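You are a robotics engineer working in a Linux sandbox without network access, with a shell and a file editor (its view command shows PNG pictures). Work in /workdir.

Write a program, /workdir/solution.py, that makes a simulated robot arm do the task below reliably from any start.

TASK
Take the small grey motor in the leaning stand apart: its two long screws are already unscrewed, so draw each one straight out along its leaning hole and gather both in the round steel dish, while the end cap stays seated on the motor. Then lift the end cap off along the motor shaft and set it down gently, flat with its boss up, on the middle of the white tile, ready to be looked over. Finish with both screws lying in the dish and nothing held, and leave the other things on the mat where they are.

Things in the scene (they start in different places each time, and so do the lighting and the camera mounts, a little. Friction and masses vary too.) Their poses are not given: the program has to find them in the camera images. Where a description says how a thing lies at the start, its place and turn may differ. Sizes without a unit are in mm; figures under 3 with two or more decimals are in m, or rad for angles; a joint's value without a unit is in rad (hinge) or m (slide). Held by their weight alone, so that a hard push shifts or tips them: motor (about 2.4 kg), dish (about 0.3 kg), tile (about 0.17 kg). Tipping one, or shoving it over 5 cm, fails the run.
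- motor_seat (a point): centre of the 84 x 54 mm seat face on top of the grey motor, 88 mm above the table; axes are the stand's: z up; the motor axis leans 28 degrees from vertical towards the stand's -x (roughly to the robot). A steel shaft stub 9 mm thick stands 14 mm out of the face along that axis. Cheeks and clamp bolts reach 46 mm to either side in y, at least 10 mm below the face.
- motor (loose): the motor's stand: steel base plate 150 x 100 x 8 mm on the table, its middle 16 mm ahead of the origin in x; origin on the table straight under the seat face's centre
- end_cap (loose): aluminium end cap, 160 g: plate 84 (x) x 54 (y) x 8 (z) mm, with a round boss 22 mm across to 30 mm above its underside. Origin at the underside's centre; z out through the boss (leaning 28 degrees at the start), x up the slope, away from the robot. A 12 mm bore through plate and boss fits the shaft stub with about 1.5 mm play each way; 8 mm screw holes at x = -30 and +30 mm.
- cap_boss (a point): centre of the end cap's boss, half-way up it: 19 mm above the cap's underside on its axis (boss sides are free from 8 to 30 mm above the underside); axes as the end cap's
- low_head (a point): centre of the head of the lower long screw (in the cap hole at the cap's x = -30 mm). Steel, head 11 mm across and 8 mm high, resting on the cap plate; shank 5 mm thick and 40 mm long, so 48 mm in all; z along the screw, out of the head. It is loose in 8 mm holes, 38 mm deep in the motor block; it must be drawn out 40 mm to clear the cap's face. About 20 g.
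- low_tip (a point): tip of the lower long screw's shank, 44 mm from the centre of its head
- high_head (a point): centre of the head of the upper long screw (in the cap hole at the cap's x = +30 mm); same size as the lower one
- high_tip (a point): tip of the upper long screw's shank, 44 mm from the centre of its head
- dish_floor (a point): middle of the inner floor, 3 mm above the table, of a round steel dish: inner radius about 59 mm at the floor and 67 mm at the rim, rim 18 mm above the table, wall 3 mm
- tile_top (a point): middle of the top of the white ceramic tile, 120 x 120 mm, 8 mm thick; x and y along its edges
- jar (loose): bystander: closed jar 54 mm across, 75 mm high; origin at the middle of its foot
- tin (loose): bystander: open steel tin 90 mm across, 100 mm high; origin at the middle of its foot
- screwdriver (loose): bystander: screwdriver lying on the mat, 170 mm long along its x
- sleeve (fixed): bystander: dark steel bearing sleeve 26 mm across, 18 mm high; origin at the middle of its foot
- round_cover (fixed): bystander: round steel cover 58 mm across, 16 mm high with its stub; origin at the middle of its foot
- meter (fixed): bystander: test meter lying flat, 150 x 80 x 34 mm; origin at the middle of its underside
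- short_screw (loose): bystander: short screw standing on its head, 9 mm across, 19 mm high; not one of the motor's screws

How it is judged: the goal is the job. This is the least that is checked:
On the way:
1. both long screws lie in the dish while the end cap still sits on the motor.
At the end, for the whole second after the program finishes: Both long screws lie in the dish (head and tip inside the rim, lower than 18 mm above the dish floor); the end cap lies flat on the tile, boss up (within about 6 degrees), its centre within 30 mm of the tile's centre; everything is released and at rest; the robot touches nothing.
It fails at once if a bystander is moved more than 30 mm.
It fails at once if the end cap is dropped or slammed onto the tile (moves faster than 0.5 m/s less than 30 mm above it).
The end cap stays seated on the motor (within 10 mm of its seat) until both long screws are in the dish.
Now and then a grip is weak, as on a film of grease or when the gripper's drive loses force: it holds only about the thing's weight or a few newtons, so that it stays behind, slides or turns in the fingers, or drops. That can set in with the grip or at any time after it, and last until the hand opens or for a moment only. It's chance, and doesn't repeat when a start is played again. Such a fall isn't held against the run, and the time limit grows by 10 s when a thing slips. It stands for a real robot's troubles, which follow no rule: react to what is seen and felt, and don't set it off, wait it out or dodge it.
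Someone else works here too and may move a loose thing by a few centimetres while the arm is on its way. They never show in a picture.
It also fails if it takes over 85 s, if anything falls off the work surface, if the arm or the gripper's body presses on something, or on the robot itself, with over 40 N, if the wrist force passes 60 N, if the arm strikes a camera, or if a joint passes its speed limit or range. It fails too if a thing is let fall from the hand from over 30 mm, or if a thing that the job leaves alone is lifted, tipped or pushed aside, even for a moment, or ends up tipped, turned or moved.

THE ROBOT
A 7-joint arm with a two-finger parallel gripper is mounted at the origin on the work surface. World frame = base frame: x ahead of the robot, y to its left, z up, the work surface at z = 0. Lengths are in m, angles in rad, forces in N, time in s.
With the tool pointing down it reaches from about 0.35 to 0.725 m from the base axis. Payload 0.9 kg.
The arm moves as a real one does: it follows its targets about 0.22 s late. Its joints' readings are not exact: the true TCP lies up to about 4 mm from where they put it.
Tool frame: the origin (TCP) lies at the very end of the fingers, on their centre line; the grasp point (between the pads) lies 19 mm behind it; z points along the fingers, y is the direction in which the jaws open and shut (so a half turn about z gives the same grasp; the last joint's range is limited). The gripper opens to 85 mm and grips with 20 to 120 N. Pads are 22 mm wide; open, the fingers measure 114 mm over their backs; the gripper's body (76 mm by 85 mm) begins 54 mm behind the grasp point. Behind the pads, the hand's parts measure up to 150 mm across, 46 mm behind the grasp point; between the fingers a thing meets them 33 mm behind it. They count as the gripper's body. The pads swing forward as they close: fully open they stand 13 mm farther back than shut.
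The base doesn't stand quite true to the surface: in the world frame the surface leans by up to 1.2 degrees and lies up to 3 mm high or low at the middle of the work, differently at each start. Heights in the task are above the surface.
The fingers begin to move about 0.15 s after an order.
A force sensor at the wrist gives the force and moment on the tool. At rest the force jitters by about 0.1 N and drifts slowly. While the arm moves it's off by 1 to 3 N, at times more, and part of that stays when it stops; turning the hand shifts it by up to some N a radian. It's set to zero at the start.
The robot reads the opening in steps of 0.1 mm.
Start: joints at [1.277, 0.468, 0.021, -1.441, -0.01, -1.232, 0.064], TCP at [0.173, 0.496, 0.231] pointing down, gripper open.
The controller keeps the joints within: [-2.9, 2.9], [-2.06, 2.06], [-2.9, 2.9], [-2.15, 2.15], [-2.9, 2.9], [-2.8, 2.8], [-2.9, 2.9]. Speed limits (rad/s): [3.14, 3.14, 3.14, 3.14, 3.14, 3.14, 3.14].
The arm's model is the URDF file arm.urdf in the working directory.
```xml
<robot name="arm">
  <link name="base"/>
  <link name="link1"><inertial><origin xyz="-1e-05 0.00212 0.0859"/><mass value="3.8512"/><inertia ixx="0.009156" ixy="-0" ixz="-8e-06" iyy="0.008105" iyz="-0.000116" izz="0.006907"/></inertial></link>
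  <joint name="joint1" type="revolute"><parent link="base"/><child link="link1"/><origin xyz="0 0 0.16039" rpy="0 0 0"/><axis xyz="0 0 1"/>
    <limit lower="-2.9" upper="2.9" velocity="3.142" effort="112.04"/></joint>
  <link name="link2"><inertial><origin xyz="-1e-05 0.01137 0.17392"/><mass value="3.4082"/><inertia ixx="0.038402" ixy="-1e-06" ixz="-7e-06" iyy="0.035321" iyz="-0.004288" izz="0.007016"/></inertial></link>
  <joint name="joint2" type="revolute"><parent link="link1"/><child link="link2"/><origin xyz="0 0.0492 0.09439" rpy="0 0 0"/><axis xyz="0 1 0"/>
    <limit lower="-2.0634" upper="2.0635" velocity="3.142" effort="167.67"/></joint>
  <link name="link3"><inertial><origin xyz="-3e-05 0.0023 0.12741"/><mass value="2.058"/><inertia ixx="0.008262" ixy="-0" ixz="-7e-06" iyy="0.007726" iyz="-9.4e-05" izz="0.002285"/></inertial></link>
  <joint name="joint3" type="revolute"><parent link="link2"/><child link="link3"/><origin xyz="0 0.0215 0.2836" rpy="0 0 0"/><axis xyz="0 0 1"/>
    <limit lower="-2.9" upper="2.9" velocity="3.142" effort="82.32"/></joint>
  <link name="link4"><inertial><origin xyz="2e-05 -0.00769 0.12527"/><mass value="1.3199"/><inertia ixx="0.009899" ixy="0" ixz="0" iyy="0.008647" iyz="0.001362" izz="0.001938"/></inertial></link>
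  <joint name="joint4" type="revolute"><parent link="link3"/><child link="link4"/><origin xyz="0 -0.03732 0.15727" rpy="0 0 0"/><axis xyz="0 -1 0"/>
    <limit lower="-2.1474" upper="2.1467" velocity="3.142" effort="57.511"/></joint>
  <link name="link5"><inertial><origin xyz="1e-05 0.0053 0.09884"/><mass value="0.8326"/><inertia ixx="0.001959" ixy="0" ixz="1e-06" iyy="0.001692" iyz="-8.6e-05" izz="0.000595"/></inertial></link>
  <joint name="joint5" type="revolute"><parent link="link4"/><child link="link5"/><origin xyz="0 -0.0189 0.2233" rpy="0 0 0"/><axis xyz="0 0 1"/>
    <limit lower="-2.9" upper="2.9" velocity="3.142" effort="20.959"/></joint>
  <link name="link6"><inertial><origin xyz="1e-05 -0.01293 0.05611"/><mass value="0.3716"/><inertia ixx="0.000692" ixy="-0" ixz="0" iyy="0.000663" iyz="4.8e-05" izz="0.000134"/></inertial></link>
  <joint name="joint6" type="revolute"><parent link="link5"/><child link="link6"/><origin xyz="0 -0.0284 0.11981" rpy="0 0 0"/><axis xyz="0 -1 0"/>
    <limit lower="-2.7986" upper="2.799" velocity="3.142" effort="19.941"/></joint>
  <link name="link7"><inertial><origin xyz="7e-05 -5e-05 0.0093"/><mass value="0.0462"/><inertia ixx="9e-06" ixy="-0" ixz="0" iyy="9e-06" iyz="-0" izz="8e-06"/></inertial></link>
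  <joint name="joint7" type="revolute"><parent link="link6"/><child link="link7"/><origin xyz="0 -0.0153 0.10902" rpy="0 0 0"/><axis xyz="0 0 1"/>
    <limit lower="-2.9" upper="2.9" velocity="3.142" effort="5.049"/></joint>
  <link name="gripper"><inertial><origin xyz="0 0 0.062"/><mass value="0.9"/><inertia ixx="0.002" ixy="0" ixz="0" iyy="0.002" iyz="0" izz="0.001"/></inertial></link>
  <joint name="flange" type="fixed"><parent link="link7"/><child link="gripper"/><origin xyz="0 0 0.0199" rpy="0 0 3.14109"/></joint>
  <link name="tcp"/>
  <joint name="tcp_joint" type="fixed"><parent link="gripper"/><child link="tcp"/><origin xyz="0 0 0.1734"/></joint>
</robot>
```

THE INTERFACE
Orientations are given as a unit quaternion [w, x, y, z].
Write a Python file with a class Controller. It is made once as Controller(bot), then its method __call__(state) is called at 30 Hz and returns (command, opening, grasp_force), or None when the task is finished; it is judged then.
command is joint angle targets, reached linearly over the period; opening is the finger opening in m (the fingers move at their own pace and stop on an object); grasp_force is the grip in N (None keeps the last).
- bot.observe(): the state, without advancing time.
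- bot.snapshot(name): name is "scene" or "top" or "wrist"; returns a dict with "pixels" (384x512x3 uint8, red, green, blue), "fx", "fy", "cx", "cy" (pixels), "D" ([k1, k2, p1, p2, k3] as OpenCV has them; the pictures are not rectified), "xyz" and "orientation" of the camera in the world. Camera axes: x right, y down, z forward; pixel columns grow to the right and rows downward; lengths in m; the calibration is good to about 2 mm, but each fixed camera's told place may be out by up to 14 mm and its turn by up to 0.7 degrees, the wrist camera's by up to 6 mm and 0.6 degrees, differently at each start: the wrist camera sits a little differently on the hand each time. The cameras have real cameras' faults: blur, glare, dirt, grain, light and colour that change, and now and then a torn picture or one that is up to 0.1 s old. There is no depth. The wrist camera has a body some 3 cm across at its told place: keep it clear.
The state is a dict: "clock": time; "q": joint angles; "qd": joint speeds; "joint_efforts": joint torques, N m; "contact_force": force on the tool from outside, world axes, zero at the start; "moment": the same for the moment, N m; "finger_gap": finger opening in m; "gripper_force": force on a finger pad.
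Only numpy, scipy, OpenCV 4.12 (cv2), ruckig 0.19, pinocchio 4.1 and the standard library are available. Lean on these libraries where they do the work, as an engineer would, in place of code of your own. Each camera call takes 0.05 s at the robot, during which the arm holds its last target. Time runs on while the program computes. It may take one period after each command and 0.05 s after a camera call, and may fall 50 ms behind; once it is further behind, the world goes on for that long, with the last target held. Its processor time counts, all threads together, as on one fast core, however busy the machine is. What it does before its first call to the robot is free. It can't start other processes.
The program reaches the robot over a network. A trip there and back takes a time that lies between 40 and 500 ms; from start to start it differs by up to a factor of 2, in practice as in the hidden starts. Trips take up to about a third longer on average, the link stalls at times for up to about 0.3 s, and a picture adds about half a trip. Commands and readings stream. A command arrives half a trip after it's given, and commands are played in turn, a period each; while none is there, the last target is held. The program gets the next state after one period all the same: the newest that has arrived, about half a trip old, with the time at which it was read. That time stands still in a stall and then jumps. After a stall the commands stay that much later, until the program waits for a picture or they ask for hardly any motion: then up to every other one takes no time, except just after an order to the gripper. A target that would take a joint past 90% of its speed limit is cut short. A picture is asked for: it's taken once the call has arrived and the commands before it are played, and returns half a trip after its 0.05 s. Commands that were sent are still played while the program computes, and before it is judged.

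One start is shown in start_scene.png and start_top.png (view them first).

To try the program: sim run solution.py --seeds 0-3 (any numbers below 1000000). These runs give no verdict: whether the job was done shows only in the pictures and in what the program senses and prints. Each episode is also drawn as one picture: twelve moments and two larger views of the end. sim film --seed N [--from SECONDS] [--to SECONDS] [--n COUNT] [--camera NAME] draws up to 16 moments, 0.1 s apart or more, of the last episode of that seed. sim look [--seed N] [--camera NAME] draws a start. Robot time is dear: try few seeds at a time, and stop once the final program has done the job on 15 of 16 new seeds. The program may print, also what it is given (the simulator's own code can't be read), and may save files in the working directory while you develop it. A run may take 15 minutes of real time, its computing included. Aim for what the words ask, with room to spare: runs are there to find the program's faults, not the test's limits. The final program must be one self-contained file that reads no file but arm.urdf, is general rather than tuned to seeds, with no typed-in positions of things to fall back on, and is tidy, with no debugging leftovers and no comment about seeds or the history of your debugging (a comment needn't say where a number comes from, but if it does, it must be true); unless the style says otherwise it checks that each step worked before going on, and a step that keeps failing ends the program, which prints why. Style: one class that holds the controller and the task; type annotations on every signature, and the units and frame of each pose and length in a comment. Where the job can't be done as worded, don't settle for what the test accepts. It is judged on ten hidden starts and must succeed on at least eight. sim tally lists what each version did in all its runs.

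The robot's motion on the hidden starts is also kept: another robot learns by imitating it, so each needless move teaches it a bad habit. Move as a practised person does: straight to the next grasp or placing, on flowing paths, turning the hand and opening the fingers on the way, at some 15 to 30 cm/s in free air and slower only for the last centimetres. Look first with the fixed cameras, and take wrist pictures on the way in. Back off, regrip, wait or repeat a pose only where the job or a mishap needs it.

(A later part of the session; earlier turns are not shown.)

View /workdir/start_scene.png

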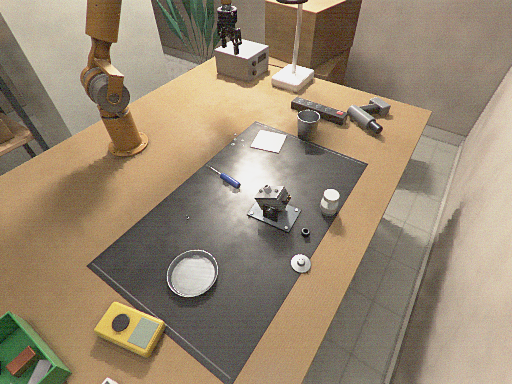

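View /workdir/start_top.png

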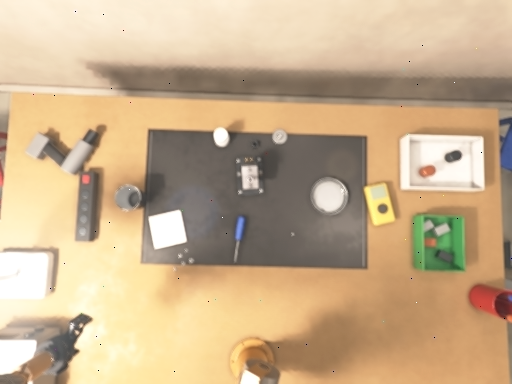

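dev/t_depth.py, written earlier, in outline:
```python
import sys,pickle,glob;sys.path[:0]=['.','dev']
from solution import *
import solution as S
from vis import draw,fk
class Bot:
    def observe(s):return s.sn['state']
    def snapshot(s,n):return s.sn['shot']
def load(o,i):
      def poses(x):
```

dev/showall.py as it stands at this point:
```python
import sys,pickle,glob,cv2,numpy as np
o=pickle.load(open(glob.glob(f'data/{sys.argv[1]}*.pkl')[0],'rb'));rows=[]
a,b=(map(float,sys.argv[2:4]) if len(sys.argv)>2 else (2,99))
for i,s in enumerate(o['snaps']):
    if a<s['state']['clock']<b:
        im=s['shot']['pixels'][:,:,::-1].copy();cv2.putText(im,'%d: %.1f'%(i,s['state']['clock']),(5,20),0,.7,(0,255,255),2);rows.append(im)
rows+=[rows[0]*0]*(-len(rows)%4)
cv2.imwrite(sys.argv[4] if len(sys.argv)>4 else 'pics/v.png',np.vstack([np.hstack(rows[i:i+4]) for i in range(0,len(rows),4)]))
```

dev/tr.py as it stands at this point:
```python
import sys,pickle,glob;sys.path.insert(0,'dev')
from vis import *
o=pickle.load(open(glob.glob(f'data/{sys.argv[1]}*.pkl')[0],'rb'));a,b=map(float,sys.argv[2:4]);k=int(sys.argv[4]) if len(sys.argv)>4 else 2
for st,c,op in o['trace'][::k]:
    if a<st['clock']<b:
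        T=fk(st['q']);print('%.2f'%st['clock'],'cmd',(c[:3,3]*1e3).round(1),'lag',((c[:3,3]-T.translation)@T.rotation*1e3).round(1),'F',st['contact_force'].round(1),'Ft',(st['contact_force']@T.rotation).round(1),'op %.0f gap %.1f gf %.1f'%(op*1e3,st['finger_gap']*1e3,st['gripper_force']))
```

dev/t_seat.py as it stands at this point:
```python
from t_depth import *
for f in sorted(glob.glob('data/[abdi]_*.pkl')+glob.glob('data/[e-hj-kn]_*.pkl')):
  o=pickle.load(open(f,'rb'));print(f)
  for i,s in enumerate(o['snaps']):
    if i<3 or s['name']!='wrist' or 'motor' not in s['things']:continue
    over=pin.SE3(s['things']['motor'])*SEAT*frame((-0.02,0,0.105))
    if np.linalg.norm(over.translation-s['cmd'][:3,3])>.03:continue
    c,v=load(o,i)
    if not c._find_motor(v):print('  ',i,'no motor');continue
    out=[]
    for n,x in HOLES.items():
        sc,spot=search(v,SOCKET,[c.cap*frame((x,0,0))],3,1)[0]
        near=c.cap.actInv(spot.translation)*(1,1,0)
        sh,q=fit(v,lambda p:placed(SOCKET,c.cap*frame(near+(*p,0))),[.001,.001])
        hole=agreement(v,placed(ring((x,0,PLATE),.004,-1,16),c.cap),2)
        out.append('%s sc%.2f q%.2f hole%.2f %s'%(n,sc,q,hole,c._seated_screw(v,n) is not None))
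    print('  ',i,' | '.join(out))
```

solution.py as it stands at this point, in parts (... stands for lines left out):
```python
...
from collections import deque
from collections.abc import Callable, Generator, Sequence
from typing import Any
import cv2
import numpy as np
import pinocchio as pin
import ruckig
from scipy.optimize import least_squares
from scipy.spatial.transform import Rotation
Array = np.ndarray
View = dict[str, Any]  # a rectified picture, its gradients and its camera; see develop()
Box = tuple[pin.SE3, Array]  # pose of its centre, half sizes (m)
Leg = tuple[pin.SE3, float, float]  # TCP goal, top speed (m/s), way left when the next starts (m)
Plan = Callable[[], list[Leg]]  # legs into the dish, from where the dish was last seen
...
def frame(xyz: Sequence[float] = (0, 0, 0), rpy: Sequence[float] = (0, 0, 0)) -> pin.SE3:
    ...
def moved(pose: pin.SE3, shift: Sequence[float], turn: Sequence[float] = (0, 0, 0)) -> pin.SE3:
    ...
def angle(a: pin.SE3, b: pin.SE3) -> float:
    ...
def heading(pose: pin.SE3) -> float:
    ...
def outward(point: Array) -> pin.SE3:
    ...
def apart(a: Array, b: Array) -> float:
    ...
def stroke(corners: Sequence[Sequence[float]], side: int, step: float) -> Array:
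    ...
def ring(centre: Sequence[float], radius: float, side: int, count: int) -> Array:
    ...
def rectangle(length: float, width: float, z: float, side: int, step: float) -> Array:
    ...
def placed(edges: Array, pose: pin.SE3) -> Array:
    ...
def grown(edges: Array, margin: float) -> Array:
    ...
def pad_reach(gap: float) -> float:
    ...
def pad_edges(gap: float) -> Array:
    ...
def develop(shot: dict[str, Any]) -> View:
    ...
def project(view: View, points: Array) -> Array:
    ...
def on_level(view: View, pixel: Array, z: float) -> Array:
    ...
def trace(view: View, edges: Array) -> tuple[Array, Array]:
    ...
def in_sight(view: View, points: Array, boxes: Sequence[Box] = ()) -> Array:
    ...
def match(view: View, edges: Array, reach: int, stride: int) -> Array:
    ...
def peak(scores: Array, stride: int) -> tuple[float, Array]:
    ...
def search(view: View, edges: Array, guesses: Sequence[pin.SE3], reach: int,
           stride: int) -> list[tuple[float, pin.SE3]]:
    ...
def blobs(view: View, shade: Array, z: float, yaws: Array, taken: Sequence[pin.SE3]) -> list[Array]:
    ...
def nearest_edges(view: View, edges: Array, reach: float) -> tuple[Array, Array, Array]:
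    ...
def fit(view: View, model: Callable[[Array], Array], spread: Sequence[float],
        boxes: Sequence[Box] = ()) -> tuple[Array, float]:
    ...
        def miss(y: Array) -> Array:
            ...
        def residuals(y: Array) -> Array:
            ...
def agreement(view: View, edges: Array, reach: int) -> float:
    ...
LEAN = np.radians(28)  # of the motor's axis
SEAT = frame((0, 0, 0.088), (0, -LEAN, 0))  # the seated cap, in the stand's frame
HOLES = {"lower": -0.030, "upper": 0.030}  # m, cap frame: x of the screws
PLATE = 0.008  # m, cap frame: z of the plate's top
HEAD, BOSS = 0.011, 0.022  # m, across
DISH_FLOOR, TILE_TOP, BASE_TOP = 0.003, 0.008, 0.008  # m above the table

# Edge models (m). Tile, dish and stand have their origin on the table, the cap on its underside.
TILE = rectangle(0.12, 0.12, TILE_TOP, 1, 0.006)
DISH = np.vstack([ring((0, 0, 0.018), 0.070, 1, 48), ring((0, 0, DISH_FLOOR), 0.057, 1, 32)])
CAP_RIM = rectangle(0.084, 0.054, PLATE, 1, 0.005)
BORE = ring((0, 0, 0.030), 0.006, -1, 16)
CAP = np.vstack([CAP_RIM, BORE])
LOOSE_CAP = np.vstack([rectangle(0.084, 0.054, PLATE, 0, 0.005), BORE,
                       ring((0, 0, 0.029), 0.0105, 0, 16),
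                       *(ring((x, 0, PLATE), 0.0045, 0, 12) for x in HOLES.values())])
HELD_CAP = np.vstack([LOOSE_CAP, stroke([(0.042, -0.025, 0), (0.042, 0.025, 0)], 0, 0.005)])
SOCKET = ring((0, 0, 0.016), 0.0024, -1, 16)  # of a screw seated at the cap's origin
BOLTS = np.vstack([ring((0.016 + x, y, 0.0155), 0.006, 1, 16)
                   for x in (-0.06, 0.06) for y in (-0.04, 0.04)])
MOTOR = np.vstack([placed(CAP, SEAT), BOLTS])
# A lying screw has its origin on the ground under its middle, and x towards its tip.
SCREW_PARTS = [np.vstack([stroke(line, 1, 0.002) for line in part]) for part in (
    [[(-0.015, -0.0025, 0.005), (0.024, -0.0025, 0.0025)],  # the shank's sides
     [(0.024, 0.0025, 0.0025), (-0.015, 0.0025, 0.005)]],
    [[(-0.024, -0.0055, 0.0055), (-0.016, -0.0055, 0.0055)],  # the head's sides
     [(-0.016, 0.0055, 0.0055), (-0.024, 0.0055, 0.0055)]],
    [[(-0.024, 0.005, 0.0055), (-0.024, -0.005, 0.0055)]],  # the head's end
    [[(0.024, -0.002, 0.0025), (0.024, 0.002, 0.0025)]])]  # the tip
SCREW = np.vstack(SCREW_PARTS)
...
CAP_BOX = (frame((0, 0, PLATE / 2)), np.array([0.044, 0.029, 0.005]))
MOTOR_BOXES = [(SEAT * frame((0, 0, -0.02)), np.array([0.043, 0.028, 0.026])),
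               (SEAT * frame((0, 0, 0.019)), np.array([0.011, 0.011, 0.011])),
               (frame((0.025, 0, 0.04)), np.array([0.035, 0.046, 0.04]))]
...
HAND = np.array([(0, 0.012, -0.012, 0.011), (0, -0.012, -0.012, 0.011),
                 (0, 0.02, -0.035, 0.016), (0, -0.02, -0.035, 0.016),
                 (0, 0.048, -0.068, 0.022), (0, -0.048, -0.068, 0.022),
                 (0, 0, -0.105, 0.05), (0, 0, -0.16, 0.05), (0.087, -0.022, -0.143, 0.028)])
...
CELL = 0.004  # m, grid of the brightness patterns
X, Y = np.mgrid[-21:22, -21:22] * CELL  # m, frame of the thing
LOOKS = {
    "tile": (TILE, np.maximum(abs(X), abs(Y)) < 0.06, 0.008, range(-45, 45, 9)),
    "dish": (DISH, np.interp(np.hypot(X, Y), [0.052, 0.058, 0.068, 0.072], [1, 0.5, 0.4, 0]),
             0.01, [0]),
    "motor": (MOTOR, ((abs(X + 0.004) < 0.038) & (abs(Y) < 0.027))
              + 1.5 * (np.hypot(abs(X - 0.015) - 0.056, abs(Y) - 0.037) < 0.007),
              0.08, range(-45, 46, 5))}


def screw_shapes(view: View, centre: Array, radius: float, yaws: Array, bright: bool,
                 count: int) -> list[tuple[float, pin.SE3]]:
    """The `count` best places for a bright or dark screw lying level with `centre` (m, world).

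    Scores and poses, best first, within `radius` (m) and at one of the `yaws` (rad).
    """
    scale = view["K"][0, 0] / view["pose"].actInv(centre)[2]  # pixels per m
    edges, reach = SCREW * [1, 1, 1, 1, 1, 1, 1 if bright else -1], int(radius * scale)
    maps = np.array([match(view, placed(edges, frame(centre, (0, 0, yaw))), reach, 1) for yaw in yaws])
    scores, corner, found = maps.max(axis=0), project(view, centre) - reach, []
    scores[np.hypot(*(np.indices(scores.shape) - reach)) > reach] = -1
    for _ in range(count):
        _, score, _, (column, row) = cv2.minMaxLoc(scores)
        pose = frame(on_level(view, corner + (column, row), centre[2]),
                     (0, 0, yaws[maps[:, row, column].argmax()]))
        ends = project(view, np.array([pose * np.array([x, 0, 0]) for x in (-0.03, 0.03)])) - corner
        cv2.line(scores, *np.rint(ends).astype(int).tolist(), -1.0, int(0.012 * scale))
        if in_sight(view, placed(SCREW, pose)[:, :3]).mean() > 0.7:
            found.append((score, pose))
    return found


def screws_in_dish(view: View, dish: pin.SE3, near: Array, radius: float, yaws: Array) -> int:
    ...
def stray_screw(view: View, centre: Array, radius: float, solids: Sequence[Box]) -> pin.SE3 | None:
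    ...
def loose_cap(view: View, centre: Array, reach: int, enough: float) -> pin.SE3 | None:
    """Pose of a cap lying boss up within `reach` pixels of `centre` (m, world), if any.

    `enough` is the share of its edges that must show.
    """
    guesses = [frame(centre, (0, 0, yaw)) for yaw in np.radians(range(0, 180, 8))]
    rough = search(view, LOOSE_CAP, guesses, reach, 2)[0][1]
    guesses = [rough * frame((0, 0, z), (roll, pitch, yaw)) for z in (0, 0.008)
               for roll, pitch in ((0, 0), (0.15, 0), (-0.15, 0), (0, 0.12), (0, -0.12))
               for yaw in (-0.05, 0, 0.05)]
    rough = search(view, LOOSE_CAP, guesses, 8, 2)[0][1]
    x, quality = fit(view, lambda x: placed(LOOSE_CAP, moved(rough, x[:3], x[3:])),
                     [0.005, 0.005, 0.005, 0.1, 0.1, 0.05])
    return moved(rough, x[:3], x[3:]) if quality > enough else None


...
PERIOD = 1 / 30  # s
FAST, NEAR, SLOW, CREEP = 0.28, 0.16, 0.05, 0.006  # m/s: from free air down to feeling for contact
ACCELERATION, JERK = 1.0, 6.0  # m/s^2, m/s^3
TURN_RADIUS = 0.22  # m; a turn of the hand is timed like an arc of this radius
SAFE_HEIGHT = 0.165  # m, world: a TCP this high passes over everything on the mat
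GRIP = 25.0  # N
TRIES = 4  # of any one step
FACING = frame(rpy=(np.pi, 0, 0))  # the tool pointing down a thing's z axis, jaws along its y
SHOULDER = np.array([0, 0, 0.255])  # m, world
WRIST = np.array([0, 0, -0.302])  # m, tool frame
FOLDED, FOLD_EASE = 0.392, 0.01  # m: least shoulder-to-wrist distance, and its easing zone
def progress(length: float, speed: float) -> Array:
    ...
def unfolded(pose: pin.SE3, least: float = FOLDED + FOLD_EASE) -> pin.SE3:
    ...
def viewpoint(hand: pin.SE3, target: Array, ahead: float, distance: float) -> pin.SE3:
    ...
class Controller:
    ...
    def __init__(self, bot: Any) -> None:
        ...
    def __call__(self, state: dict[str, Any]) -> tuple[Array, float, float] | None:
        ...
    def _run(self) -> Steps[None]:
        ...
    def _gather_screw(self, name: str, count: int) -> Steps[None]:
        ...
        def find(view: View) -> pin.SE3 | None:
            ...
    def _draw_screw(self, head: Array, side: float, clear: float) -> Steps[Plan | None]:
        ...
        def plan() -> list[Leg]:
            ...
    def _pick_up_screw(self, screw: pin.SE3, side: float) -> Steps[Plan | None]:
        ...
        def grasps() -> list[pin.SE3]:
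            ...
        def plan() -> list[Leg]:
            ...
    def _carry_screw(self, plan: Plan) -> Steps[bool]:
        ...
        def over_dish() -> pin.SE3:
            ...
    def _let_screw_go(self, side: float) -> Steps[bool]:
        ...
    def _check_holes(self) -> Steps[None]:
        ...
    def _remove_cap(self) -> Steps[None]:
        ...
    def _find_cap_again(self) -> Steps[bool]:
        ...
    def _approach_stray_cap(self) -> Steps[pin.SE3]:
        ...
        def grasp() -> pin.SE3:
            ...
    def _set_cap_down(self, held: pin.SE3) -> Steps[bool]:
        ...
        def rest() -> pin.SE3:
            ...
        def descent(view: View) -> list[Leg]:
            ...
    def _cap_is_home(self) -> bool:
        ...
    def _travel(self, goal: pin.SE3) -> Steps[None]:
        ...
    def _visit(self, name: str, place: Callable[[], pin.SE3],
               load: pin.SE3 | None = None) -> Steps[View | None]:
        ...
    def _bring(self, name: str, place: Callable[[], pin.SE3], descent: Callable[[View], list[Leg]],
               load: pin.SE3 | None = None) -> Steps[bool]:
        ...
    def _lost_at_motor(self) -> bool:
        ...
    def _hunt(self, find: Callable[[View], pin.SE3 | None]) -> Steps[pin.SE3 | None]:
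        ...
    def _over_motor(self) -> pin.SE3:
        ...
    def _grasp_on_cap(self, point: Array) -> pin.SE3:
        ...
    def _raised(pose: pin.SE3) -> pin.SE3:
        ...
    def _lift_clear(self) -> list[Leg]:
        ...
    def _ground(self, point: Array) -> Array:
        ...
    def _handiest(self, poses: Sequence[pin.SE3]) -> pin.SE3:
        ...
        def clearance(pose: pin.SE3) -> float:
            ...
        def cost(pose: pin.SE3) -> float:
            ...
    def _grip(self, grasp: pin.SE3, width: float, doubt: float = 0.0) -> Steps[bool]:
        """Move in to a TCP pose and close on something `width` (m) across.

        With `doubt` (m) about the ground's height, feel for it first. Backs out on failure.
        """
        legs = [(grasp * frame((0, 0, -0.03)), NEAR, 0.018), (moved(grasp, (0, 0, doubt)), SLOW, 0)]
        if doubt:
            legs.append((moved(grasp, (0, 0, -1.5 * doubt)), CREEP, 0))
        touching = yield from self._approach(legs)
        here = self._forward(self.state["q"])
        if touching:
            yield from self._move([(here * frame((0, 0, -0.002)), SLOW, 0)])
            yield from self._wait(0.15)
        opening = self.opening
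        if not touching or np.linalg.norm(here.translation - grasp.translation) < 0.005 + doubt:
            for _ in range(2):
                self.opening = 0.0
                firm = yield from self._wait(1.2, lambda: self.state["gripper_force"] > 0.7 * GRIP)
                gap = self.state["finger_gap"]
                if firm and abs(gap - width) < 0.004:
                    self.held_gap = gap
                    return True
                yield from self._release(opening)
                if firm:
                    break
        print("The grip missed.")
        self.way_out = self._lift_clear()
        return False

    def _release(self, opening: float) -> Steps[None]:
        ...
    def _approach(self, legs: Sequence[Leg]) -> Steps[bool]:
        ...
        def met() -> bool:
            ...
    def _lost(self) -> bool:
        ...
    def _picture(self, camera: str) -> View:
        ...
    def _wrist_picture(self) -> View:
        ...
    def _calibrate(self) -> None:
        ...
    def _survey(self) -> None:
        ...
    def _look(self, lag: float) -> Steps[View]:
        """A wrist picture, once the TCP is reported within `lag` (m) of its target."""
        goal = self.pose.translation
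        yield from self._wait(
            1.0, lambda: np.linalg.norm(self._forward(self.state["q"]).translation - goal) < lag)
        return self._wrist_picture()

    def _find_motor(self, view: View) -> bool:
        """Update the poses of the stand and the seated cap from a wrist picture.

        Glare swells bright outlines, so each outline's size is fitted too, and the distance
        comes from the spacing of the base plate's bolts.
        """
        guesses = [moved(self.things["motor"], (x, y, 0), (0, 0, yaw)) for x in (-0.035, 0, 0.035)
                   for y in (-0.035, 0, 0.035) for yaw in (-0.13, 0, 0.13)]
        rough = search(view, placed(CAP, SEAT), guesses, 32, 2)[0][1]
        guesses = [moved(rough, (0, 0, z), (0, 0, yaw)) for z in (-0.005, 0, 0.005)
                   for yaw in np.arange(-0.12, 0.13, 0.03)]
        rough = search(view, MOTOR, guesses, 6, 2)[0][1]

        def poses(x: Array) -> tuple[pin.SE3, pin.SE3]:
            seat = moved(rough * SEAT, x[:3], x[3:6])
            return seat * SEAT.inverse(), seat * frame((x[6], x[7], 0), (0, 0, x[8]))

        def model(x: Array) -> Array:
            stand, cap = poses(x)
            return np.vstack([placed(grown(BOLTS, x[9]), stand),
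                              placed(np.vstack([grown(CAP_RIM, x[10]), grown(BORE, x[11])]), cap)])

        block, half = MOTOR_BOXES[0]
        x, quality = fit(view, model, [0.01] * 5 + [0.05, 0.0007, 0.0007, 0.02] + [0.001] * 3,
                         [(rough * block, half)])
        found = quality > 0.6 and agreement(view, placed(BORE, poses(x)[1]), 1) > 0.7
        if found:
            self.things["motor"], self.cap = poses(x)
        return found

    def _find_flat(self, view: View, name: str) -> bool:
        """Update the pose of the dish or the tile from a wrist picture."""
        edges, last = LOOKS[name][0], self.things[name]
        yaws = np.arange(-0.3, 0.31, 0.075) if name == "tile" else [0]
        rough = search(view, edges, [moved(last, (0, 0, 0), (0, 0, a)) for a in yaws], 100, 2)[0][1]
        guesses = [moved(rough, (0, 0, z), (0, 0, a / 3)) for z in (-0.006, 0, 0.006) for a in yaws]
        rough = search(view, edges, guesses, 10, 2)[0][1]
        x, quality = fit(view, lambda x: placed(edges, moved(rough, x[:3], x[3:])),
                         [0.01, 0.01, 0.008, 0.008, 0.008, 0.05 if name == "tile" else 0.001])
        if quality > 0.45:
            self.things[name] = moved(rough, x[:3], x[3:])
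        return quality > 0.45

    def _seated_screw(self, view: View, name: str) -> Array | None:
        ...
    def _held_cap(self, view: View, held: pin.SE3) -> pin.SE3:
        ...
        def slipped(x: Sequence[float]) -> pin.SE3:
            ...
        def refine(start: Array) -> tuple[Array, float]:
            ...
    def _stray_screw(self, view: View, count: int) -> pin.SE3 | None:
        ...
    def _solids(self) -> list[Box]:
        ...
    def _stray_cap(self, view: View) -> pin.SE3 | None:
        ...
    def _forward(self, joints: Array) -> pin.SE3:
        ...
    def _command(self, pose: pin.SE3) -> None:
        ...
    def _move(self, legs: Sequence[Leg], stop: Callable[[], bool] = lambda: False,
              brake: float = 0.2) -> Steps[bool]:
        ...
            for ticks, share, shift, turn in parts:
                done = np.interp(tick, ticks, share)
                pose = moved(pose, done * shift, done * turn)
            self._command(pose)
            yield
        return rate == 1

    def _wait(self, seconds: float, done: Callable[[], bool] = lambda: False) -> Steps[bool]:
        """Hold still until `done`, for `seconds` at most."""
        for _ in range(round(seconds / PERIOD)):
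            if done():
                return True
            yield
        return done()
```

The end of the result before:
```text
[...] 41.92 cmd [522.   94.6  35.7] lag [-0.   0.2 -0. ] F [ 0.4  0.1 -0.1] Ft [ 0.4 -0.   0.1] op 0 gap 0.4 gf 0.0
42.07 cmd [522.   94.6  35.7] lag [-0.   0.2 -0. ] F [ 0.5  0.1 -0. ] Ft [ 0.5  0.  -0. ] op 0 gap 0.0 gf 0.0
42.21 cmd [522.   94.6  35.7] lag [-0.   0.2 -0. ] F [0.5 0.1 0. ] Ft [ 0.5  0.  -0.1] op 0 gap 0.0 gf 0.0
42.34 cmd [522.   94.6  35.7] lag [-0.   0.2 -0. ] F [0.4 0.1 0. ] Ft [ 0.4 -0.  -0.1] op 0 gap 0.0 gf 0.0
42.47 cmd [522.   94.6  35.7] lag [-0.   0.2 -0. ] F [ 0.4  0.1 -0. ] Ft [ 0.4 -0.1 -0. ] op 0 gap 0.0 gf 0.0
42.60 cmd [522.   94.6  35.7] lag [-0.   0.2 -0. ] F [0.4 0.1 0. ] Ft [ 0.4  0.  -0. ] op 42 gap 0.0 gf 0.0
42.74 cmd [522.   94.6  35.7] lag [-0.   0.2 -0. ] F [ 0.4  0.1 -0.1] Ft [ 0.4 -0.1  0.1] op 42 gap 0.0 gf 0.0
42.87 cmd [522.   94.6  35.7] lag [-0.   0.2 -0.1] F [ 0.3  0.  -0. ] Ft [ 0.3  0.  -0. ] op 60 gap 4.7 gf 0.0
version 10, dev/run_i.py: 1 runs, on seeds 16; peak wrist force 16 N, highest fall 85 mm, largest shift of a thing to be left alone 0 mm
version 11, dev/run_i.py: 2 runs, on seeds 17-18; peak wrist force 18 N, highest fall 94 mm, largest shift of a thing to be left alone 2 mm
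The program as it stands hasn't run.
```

```bash
cd /workdir && cat > dev/t_m18.py <<'EOF'
from t_depth import *
f=glob.glob('data/'+sys.argv[1]+'*.pkl')[0];o=pickle.load(open(f,'rb'));ims=[]
for i,s in enumerate(o['snaps']):
    if i<3 or s['name']!='wrist' or 'motor' not in s['things']:continue
    over=pin.SE3(s['things']['motor'])*SEAT*frame((-0.02,0,0.105))
    if np.linalg.norm(over.translation-s['cmd'][:3,3])>.03:continue
    c,v=load(o,i);print(i,c._find_motor(v),c.cap.translation*1e3,np.degrees(pin.rpy.matrixToRpy(c.things['motor'].rotation)))
    im=cv2.resize(v['colour'][:,:,::-1],None,fx=2,fy=2,interpolation=cv2.INTER_CUBIC)
    for e in (placed(BOLTS,c.things['motor']),placed(CAP,c.cap)):
        for p in project(v,e[:,:3]):cv2.circle(im,tuple(np.rint(p*2+.5).astype(int).tolist()),1,(0,0,255),-1)
    ims.append(im[:620,150:900])
ims+=[ims[0]*0]*(len(ims)%2)
cv2.imwrite('pics/v.png',np.vstack([np.hstack(ims[i:i+2]) for i in range(0,len(ims),2)]))
EOF
python3 dev/t_m18.py i_0.5024
```

View /workdir/pics/v.png

```text
3 True [640.73  21.38  92.94] [  0.23  -0.12 -17.53]
6 True [640.39  20.95  91.73] [  0.52  -0.33 -17.5 ]
7 True [639.91  21.01  89.42] [  0.5   -1.06 -17.49]
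12 True [639.85  19.14  89.68] [  0.43  -1.32 -15.65]
```

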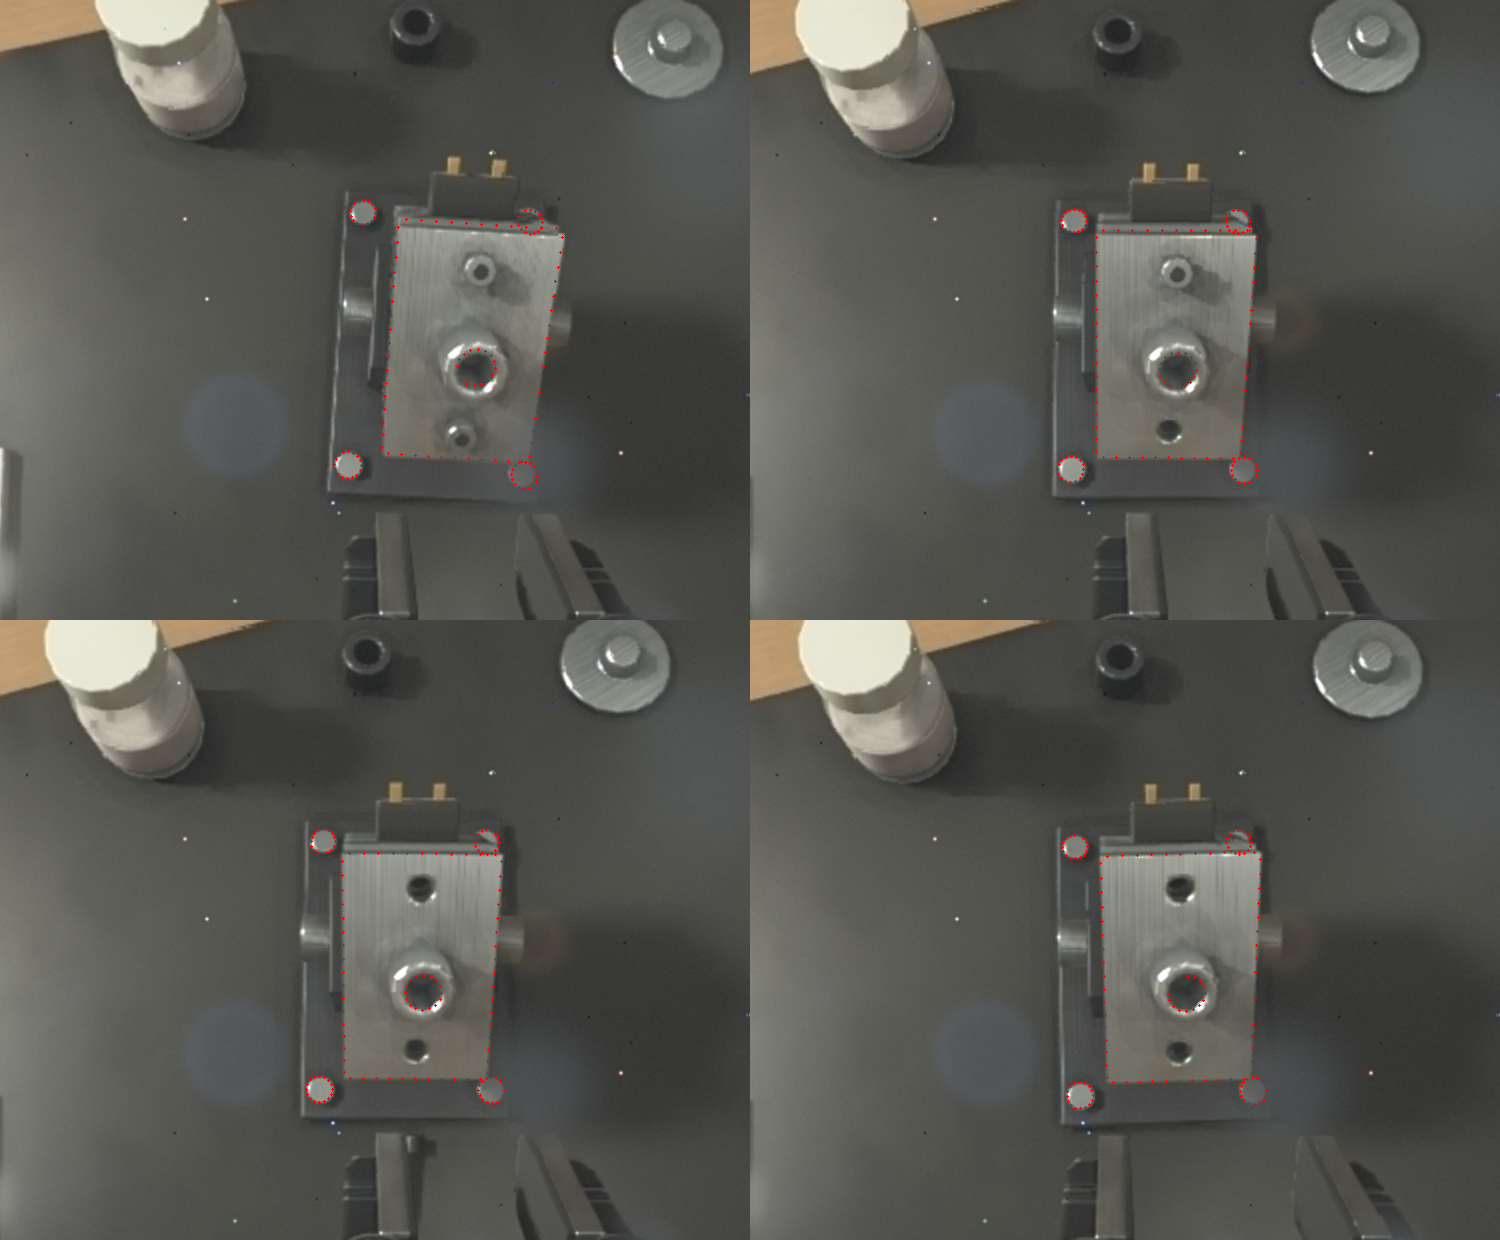

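```bash
cd /workdir && cp solution.py dev/v7.py && cat > /tmp/edit3.py <<'EOF'
s=open('solution.py').read()
def between(a,b,new):
    global s
    i=s.index(a);j=s.index(b,i)
    s=s[:i]+new+s[j:]
between('    def _find_motor(','    def _find_flat(','''    def _find_motor(self, view: View) -> bool:
        """Update the poses of the stand and the seated cap from a wrist picture.

        The block's edges run close beside the cap's, so the fit starts from several heights.
        """
        guesses = [moved(self.things["motor"], (x, y, 0), (0, 0, yaw)) for x in (-0.035, 0, 0.035)
                   for y in (-0.035, 0, 0.035) for yaw in (-0.13, 0, 0.13)]
        rough = search(view, placed(CAP, SEAT), guesses, 32, 2)[0][1]
        guesses = [moved(rough, (0, 0, 0), (0, 0, yaw)) for yaw in np.arange(-0.12, 0.13, 0.03)]
        rough = search(view, MOTOR, guesses, 6, 2)[0][1]
        starts = [search(view, MOTOR, [moved(rough, (0, 0, z))], 8, 1)[0][1]
                  for z in (-0.007, -0.0025, 0.0025, 0.007)]
        quality, stand, cap = max((fit_motor(view, start) for start in starts),
                                  key=lambda item: item[0])
        found = quality > 0.6 and agreement(view, placed(BORE, cap), 1) > 0.7
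        if found:
            self.things["motor"], self.cap = stand, cap
        return found

''')
i=s.index('def screw_shapes(')
s=s[:i]+'''def fit_motor(view: View, rough: pin.SE3) -> tuple[float, pin.SE3, pin.SE3]:
    """Quality of the fit and the poses of stand and seated cap, from a rough pose of the stand.

    Glare swells bright outlines, so each outline's size is fitted too, and the distance comes
    from the spacing of the base plate's bolts.
    """
    def poses(x: Array) -> tuple[pin.SE3, pin.SE3]:
        seat = moved(rough * SEAT, x[:3], x[3:6])
        return seat * SEAT.inverse(), seat * frame((x[6], x[7], 0), (0, 0, x[8]))

    def model(x: Array) -> Array:
        stand, cap = poses(x)
        return np.vstack([placed(grown(BOLTS, x[9]), stand),
                          placed(np.vstack([grown(CAP_RIM, x[10]), grown(BORE, x[11])]), cap)])

    block, half = MOTOR_BOXES[0]
    x, quality = fit(view, model, [0.01] * 5 + [0.05, 0.0007, 0.0007, 0.02] + [0.001] * 3,
                     [(rough * block, half)])
    return quality, *poses(x)


'''+s[i:]
open('solution.py','w').write(s)
EOF
python3 /tmp/edit3.py
cat > dev/t_multi.py <<'EOF'
from t_depth import *
import time
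R=[];_f=S.fit_motor
def fm(v,r):
    x=_f(v,r);R.append(x);return x
S.fit_motor=fm
for f in sorted(glob.glob('data/[abdi]_*.pkl')+glob.glob('data/[e-hj-kn]_*.pkl')):
  o=pickle.load(open(f,'rb'));print(f)
  for i,s in enumerate(o['snaps']):
    if i<3 or s['name']!='wrist' or 'motor' not in s['things']:continue
    over=pin.SE3(s['things']['motor'])*SEAT*frame((-0.02,0,0.105))
    if np.linalg.norm(over.translation-s['cmd'][:3,3])>.03:continue
    c,v=load(o,i);R.clear();t=time.process_time();ok=c._find_motor(v);t=time.process_time()-t
    P=[n[2] for n in o['notes'] if n[0]=='plate' and n[1]==i]
    print('  %2d'%i,ok,'%.0fms'%(t*1e3),c.cap.translation*1e3,' '.join('%.2f/%.1f'%(q,cap.translation[2]*1e3) for q,_,cap in R),['touch %.2f'%((c.cap.actInv(p)[2]-.008)*1e3) for p in P])
EOF
python3 dev/t_multi.py
```

```text
data/a_0.5168_0.0093.pkl
   3 True 105ms [602.03 -29.43  87.22] 0.96/87.1 0.95/87.1 0.96/87.2 0.96/87.3 ['touch 0.07']
   6 True 104ms [602.08 -29.49  87.59] 0.94/87.6 0.94/87.6 0.94/87.6 0.94/87.6 ['touch -0.06']
   9 True 96ms [602.47 -30.17  87.45] 0.97/87.3 0.97/87.3 0.97/87.4 0.97/87.5 []
data/a_0.5239_-0.0194.pkl
   3 True 103ms [624.66 -53.12  89.88] 0.85/89.9 0.85/89.9 0.85/90.1 0.85/90.1 ['touch -0.13']
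   6 True 99ms [624.53 -52.75  90.21] 0.96/90.2 0.97/90.2 0.97/90.3 0.96/90.3 ['touch -0.29']
   9 True 102ms [624.09 -53.53  90.17] 0.98/90.1 0.98/90.2 0.98/90.2 0.98/90.3 []
data/b_0.4931_0.0053.pkl
   3 True 99ms [568.93 -59.25  83.59] 0.99/83.5 0.99/83.6 0.84/85.7 0.93/84.2 []
   6 True 100ms [568.86 -59.15  84.28] 0.97/84.2 0.98/84.2 0.98/84.3 0.97/84.3 []
   9 True 97ms [568.9  -59.17  84.13] 0.99/84.1 0.99/84.2 0.99/84.3 0.99/84.3 []
data/b_0.4993_0.0248.pkl
   3 True 105ms [662.52  29.38  88.31] 0.93/88.3 0.93/88.4 0.91/88.7 0.88/90.7 []
   6 True 102ms [662.32  29.44  88.61] 0.94/88.6 0.94/88.7 0.94/88.8 0.89/89.7 []
   9 True 107ms [662.2   29.57  88.77] 0.93/88.6 0.93/88.7 0.93/88.8 0.88/90.0 []
data/b_0.5491_-0.0016.pkl
   3 True 102ms [588.04  11.97  87.23] 0.91/87.4 0.91/87.4 0.93/87.2 0.86/90.1 []
   6 True 111ms [587.9   11.81  87.42] 0.91/87.4 0.92/87.3 0.92/87.5 0.93/87.4 []
   9 True 105ms [587.98  11.76  87.12] 0.93/87.1 0.93/87.1 0.93/87.2 0.84/88.4 []
data/b_0.5548_-0.0187.pkl
   3 True 101ms [661.73 -29.05  87.79] 0.96/87.8 0.96/87.8 0.97/87.8 0.97/87.9 []
   6 True 97ms [661.75 -29.03  87.98] 0.98/88.0 0.98/88.0 0.98/88.1 0.98/88.2 []
   9 True 92ms [661.72 -29.01  88.25] 0.99/88.2 0.99/88.3 0.99/88.3 0.99/88.4 []
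data/d_0.5017_-0.0025.pkl
   3 True 101ms [635.5  -15.31  84.81] 0.97/84.8 0.97/84.8 0.85/86.3 0.86/86.3 ['touch 0.51']
   6 True 101ms [635.55 -15.48  84.87] 0.96/84.8 0.96/84.9 0.81/86.2 0.84/86.1 []
   9 True 94ms [635.52 -15.2   84.91] 0.97/84.7 0.97/84.8 0.98/84.9 0.87/86.1 []
data/d_0.5101_0.0036.pkl
   3 True 95ms [576.45 -55.51  84.94] 0.96/85.1 0.96/84.9 0.96/85.1 0.89/86.6 ['touch 1.51']
data/d_0.5107_-0.0041.pkl
   3 True 99ms [665.85  13.38  86.25] 0.95/86.3 0.94/86.3 0.95/86.4 0.89/86.6 ['touch 1.05']
   6 True 94ms [665.82  13.26  85.97] 0.97/86.0 0.97/86.0 0.97/86.1 0.97/86.3 []
   9 True 101ms [665.72  13.33  86.33] 0.93/86.1 0.94/86.2 0.93/86.2 0.95/86.3 []
data/d_0.5135_-0.0019.pkl
   3 True 96ms [642.16  -3.36  89.02] 0.97/88.8 0.97/88.9 0.97/89.0 0.97/89.0 ['touch 1.19']
   6 True 95ms [642.16  -3.33  89.17] 0.98/89.1 0.98/89.1 0.99/89.1 0.99/89.2 []
   9 True 97ms [642.18  -3.36  89.08] 0.98/89.0 0.98/89.1 0.98/89.0 0.98/89.1 []
data/d_0.5516_-0.0112.pkl
   3 True 96ms [620.75 -10.29  89.31] 0.98/89.2 0.99/89.3 0.99/89.3 0.99/89.3 ['touch 0.38']
   6 True 92ms [620.83 -10.41  89.3 ] 0.96/89.2 0.97/89.3 0.97/89.3 0.98/89.3 []
   9 True 90ms [620.78 -10.39  89.58] 0.98/89.6 0.99/89.6 0.99/89.7 0.99/89.7 []
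data/i_0.5024_-0.0168.pkl
   3 True 102ms [640.07  21.16  89.76] 0.78/85.0 0.89/89.8 0.86/89.9 0.80/92.9 []
   6 True 104ms [639.93  21.    89.54] 0.96/89.5 0.95/89.6 0.83/91.7 0.83/91.8 []
   7 True 100ms [639.91  21.01  89.43] 0.95/89.4 0.95/89.4 0.82/91.4 0.83/91.4 []
  12 True 99ms [639.92  19.09  89.8 ] 0.92/89.6 0.92/89.6 0.93/89.7 0.94/89.8 []
data/i_0.5076_-0.0110.pkl
   3 True 103ms [600.8   -9.34  83.83] 0.94/83.8 0.95/83.8 0.95/84.0 0.86/85.1 []
   4 True 101ms [600.87  -9.32  83.48] 0.92/83.5 0.92/83.5 0.92/83.6 0.92/83.5 []
   7 True 100ms [600.95  -9.32  83.69] 0.96/83.7 0.97/83.7 0.96/83.7 0.96/83.7 []
   8 True 99ms [600.94  -9.25  83.83] 0.93/83.8 0.94/83.8 0.94/83.8 0.94/83.9 []
  11 True 100ms [601.24  -8.83  83.42] 0.93/83.4 0.92/83.4 0.93/83.4 0.93/83.4 []
  12 True 99ms [601.24  -8.99  83.53] 0.95/83.5 0.95/83.5 0.95/83.6 0.95/83.7 []
data/i_0.5091_-0.0071.pkl
   3 True 98ms [588.44 -40.88  89.74] 0.93/89.7 0.93/89.8 0.93/89.9 0.93/90.0 []
   6 True 99ms [588.48 -40.91  89.99] 0.93/89.8 0.93/89.9 0.94/89.9 0.94/90.0 []
   9 True 101ms [588.53 -40.95  89.77] 0.93/89.7 0.93/89.7 0.93/89.8 0.93/89.8 []
data/i_0.5187_0.0213.pkl
   3 True 95ms [622.31 -15.92  87.18] 0.91/87.1 0.91/87.2 0.90/87.2 0.85/88.5 []
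   4 True 99ms [622.26 -16.13  87.25] 0.93/87.2 0.94/87.3 0.93/87.3 0.84/88.4 []
  10 True 101ms [622.16 -15.71  87.36] 0.91/87.3 0.92/87.4 0.92/87.4 0.92/87.5 []
  17 True 102ms [622.15 -15.69  87.33] 0.95/87.3 0.95/87.3 0.95/87.4 0.95/87.5 []
data/i_0.5282_0.0006.pkl
   3 True 96ms [614.5  -85.14  87.17] 0.97/87.0 0.97/87.1 0.97/87.2 0.97/87.2 []
   6 True 93ms [614.63 -85.08  86.76] 1.00/86.6 1.00/86.6 1.00/86.7 1.00/86.8 []
   7 True 91ms [614.62 -85.06  87.  ] 0.99/86.9 0.99/87.0 1.00/87.0 1.00/87.0 []
  12 True 93ms [614.62 -85.13  86.7 ] 1.00/86.7 1.00/86.7 1.00/86.7 1.00/86.8 []
  18 True 94ms [614.72 -85.06  86.35] 0.99/86.4 0.99/86.8 0.99/86.9 0.99/87.0 []
```

```bash
cd /workdir && cat > dev/t_boss.py <<'EOF'
from t_depth import *
Q=[0];_f=S.fit
def ff(*a,**k):
    r=_f(*a,**k);Q[0]=r[1];return r
S.fit=ff
for f in sorted(glob.glob('data/[bdi]_*.pkl')):
  o=pickle.load(open(f,'rb'));print(f)
  for i,s in list(enumerate(o['snaps']))[9:]:
    if s['state']['gripper_force']>5 or s['state']['finger_gap']<.04:continue
    c,v=load(o,i)
    cap=c._stray_cap(v)
    if cap is None:continue
    q=Q[0]
    print('  %2d q%.2f'%(i,q),cap.translation*1e3,'boss %.2f'%agreement(v,placed(ring((0,0,.029),.0105,0,16),cap),1),'bore %.2f'%agreement(v,placed(BORE,cap),1),'holes %.2f'%agreement(v,placed(np.vstack([ring((x,0,PLATE),.0045,0,12) for x in HOLES.values()]),cap),1))
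EOF
python3 dev/t_boss.py
```

```text
data/b_0.4931_0.0053.pkl
  11 q0.72 [ 542.78 -298.99    2.23] boss 0.74 bore 0.98 holes 0.92
data/b_0.4993_0.0248.pkl
  11 q0.75 [551.16 271.45   1.7 ] boss 0.82 bore 0.95 holes 0.89
data/b_0.5491_-0.0016.pkl
  11 q0.79 [596.22 287.41   9.58] boss 0.70 bore 0.97 holes 0.88
data/b_0.5548_-0.0187.pkl
  11 q0.74 [618.68 268.21   8.22] boss 0.76 bore 0.92 holes 0.93
data/d_0.5017_-0.0025.pkl
  10 q0.95 [ 557.31 -108.93   -2.6 ] boss 0.90 bore 0.99 holes 0.93
  11 q0.94 [ 556.96 -109.37   -4.21] boss 0.82 bore 0.99 holes 0.94
data/d_0.5101_0.0036.pkl
data/d_0.5107_-0.0041.pkl
  10 q0.80 [593.33 155.16   8.45] boss 0.91 bore 0.99 holes 0.93
  11 q0.93 [594.92 155.08   9.45] boss 0.31 bore 0.73 holes 0.51
data/d_0.5135_-0.0019.pkl
  10 q0.95 [607.1   84.71   2.92] boss 0.81 bore 0.99 holes 0.93
  11 q0.93 [606.5   84.77   3.28] boss 0.78 bore 0.99 holes 0.95
data/d_0.5516_-0.0112.pkl
  10 q0.95 [585.03  84.46   4.07] boss 0.70 bore 0.99 holes 0.95
  11 q0.92 [584.24  84.22   4.6 ] boss 0.77 bore 0.99 holes 0.96
data/i_0.5024_-0.0168.pkl
  13 q0.84 [519.67  92.02  18.36] boss -0.01 bore -0.00 holes 0.66
  14 q0.64 [518.81  92.69  15.84] boss 0.08 bore 0.97 holes 0.75
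  15 q0.72 [521.12  95.08  20.96] boss -0.03 bore 0.98 holes 0.90
  16 q0.61 [517.78  93.93  16.29] boss 0.36 bore 0.39 holes 0.76
  17 q0.70 [520.94  94.83  21.  ] boss 0.02 bore 0.98 holes 0.90
  18 q0.68 [520.55  94.46  20.39] boss 0.22 bore -0.02 holes 0.93
data/i_0.5076_-0.0110.pkl
  14 q0.68 [537.91 262.01   6.69] boss 0.79 bore 0.80 holes 0.91
data/i_0.5091_-0.0071.pkl
  11 q0.94 [ 523.5  -200.83   11.53] boss 0.75 bore 0.99 holes 0.95
  12 q0.79 [ 524.98 -201.12   14.18] boss 0.84 bore 0.98 holes 0.94
  14 q0.75 [ 548.72 -218.63   11.9 ] boss 0.84 bore 0.98 holes 0.94
data/i_0.5187_0.0213.pkl
  19 q0.63 [636.56 301.6   11.44] boss 0.71 bore 0.90 holes 0.71
  20 q0.87 [633.72 303.33   6.32] boss 0.78 bore 0.98 holes 0.81
data/i_0.5282_0.0006.pkl
  13 q0.59 [621.42 -94.88  -3.2 ] boss 0.19 bore 0.02 holes 0.13
  20 q0.90 [557.96 -26.42   7.85] boss 0.83 bore 0.99 holes 0.94
  21 q0.92 [557.56 -26.32   8.49] boss 0.77 bore 0.99 holes 0.95
  23 q0.83 [581.8  295.    13.63] boss 0.61 bore 0.98 holes 0.94
```

```bash
cd /workdir && cat > /tmp/edit4.py <<'EOF'
s=open('solution.py').read()
def rep(a,b):
    global s
    assert s.count(a)==1,(s.count(a),a)
    s=s.replace(a,b)
rep('''LOOSE_CAP = np.vstack([rectangle(0.084, 0.054, PLATE, 0, 0.005), BORE,
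                       ring((0, 0, 0.029), 0.0105, 0, 16),
''','''BOSS_RIM = ring((0, 0, 0.029), 0.0105, 0, 16)
LOOSE_CAP = np.vstack([rectangle(0.084, 0.054, PLATE, 0, 0.005), BORE, BOSS_RIM,
''')
rep('''    return moved(rough, x[:3], x[3:]) if quality > enough else None
''','''    cap = moved(rough, x[:3], x[3:])
    return cap if quality > enough and agreement(view, placed(BOSS_RIM, cap), 1) > 0.4 else None
''')
rep('''            yield from self._move([(here * frame((0, 0, -0.002)), SLOW, 0)])
            yield from self._wait(0.15)
''','''            yield from self._move([(here * frame((0, 0, -0.002)), SLOW, 0)])
            yield from self._settle(0.001)
''')
rep('''        goal = self.pose.translation
        yield from self._wait(
            1.0, lambda: np.linalg.norm(self._forward(self.state["q"]).translation - goal) < lag)
        return self._wrist_picture()
''','''        yield from self._settle(lag)
        return self._wrist_picture()
''')
rep('''    def _wait(self, seconds''','''    def _settle(self, lag: float) -> Steps[None]:
        """Give the TCP up to a second to be reported within `lag` (m) of its target."""
        goal = self.pose.translation
        yield from self._wait(
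            1.0, lambda: np.linalg.norm(self._forward(self.state["q"]).translation - goal) < lag)

    def _wait(self, seconds''')
open('solution.py','w').write(s)
EOF
python3 /tmp/edit4.py; python3 dev/t_boss.py | grep -A3 -E "d_0.5107|i_0.5024"; python3 dev/showall.py d_0.5107 28 99; python3 dev/tr.py i_0.5024 22.3 25 3
```

```text
data/d_0.5107_-0.0041.pkl
  10 q0.80 [593.33 155.16   8.45] boss 0.91 bore 0.99 holes 0.93
data/d_0.5135_-0.0019.pkl
  10 q0.95 [607.1   84.71   2.92] boss 0.81 bore 0.99 holes 0.93
--
data/i_0.5024_-0.0168.pkl
data/i_0.5076_-0.0110.pkl
  14 q0.68 [537.91 262.01   6.69] boss 0.79 bore 0.80 holes 0.91
data/i_0.5091_-0.0071.pkl
22.37 cmd [582.   37.1  11.8] lag [-0.7 -1.2  4. ] F [ 0.3  1.1 -0. ] Ft [-0.1 -1.1 -0. ] op 22 gap 22.0 gf 0.0
22.47 cmd [582.   37.1  11.2] lag [-0.7 -0.7  2.6] F [1.1 0.3 0.6] Ft [ 1.1 -0.7 -0.3] op 22 gap 22.0 gf 0.0
22.57 cmd [582.   37.1  10.6] lag [-0.8 -0.4  2.2] F [0.8 0.1 0.2] Ft [ 0.8 -0.4  0.1] op 22 gap 22.0 gf 0.0
22.67 cmd [582.   37.1  10. ] lag [-0.9 -0.2  2.1] F [ 0.6 -0.1  0. ] Ft [ 0.6 -0.2  0.2] op 22 gap 22.0 gf 0.0
22.77 cmd [582.   37.1   9.4] lag [-0.8 -0.1  2. ] F [ 0.7  0.2 -0.2] Ft [ 0.5 -0.4  0.4] op 22 gap 22.0 gf 0.0
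22.86 cmd [582.   37.1   8.8] lag [-0.8 -0.   2. ] F [ 0.5 -0.2  0.3] Ft [ 0.6 -0.1 -0.1] op 22 gap 22.0 gf 0.0
22.97 cmd [582.   37.1   8.2] lag [-0.8  0.   2. ] F [0.6 0.1 0.3] Ft [ 0.6 -0.3 -0.1] op 22 gap 22.0 gf 0.0
23.07 cmd [582.   37.1   7.6] lag [-0.9  0.1  1.9] F [1.  0.2 0. ] Ft [ 0.8 -0.6  0.3] op 22 gap 22.0 gf 0.0
23.17 cmd [582.   37.1   7. ] lag [-1.1  0.2  2.1] F [-0.5 -0.5  3.4] Ft [ 0.9  0.6 -3.3] op 22 gap 22.0 gf 1.8
23.26 cmd [582.   37.1   6.9] lag [-1.1  0.3  1.9] F [-2.  -0.9  6.9] Ft [ 0.9  1.6 -7. ] op 22 gap 22.0 gf 3.7
23.36 cmd [581.9  37.3   8.5] lag [-0.7  0.2  0.2] F [-4.1 -0.9 11.2] Ft [  0.6   2.3 -11.7] op 22 gap 22.0 gf 6.0
23.47 cmd [581.9  37.4  10.7] lag [-0.1  0.1 -2.2] F [-6.  -1.3 15.2] Ft [  0.4   3.4 -16.1] op 22 gap 22.0 gf 8.1
23.56 cmd [581.8  37.5  10.9] lag [-0.   0.1 -2.4] F [-6.  -1.5 15.6] Ft [  0.6   3.6 -16.4] op 22 gap 22.0 gf 8.3
23.67 cmd [581.8  37.5  10.9] lag [-0.   0.1 -2.4] F [-6.1 -1.2 15.7] Ft [  0.4   3.4 -16.5] op 22 gap 22.0 gf 8.3
23.76 cmd [581.8  37.5  10.9] lag [-0.   0.1 -2.3] F [-5.3 -1.8 13.6] Ft [  0.7   3.6 -14.3] op 0 gap 22.0 gf 7.3
23.87 cmd [581.8  37.5  10.9] lag [ 0.   0.1 -2.2] F [-3.  -1.6  9.7] Ft [ 1.2  2.6 -9.9] op 0 gap 22.0 gf 5.0
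23.97 cmd [581.8  37.5  10.9] lag [-0.   0.3 -2.1] F [-1.2  3.8  8.3] Ft [ 0.5 -3.1 -8.7] op 0 gap 20.6 gf 5.0
24.07 cmd [581.8  37.5  11. ] lag [-0.5  1.9 -1.9] F [-0.3  5.3  7.2] Ft [ 0.4 -4.8 -7.5] op 0 gap 8.5 gf 25.3
24.17 cmd [581.1  37.8  13.1] lag [-0.5  1.9 -4.2] F [-0.2  5.5  7. ] Ft [ 0.4 -5.1 -7.3] op 0 gap 8.5 gf 25.1
24.26 cmd [578.   38.9  22.1] lag [ -0.5   1.9 -13.8] F [-0.2  5.5  6.9] Ft [ 0.3 -5.  -7.2] op 0 gap 8.5 gf 25.1
24.37 cmd [573.2  40.8  36.3] lag [ -0.5   1.8 -28.8] F [-0.2  5.   4.2] Ft [-0.4 -4.7 -4.7] op 0 gap 8.5 gf 24.3
24.47 cmd [568.1  42.8  51.3] lag [ -0.3   1.  -42.9] F [ 0.8 -0.9 -0.7] Ft [0.7 0.5 1. ] op 0 gap 8.3 gf 24.1
24.57 cmd [563.3  44.6  66.4] lag [  0.6   0.4 -51.2] F [ 0.2  0.1 -1.5] Ft [-0.3 -0.1  1.4] op 0 gap 8.3 gf 24.2
24.67 cmd [560.2  45.8  82. ] lag [  2.4   0.1 -53.3] F [0.3 0.4 0.4] Ft [ 0.3 -0.5 -0.3] op 0 gap 8.3 gf 24.2
24.77 cmd [559.5  46.1  99.7] lag [  7.2   0.4 -54.6] F [0.4 0.5 0.5] Ft [ 0.4 -0.6 -0.4] op 0 gap 8.3 gf 24.2
24.86 cmd [559.5  46.1 120.8] lag [ 14.    0.7 -60. ] F [ 1.8  1.4 -0.6] Ft [ 0.9 -2.   0.9] op 0 gap 8.3 gf 24.2
24.97 cmd [559.5  46.1 142. ] lag [ 20.    0.5 -63. ] F [1.6 0.1 0.4] Ft [ 1.5 -0.7  0.1] op 0 gap 8.3 gf 24.2
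```

```bash
cd /workdir && cat dev/t_coarse.py | head -30; python3 - <<'EOF'
import pickle
o=pickle.load(open('data/looks.pkl','rb'));print(type(o),len(o));k=list(o)[0] if isinstance(o,dict) else 0;print(k,type(o[k]),o[k].keys() if isinstance(o[k],dict) else len(o[k]))
EOF
```

```text
import sys,pickle,time;sys.path[:0]=['.','dev']
from solution import *
from vis import draw
L=pickle.load(open('data/looks.pkl','rb'));ims=[]
class Bot:
    def observe(s):return dict(q=np.array([1.277,.468,.021,-1.441,-.01,-1.232,.064]))
    def snapshot(s,n):return L[k][n]
Controller._run=lambda s:None
for k in sorted(L):
    c=Controller(Bot());t=time.process_time()
    try:c._survey()
    except RuntimeError as e:print(e)
    print(k,np.array([s for n,s in c.log[:4]]).ravel(),round(time.process_time()-t,3),[p.translation[:2] for p in c.things.values()][2:])
    M=dict(tile=TILE,dish=DISH,motor=MOTOR,tin=TIN)
    ims.append(draw(develop(L[k]['top']),np.vstack([placed(M[n],p) for n,p in c.things.items()]),(105,115,365,255),2))
cv2.imwrite('pics/v.png',np.vstack([np.hstack(ims[i:i+4]) for i in range(0,52,4)]))
<class 'dict'> 52
4 <class 'dict'> dict_keys(['top', 'scene'])
```

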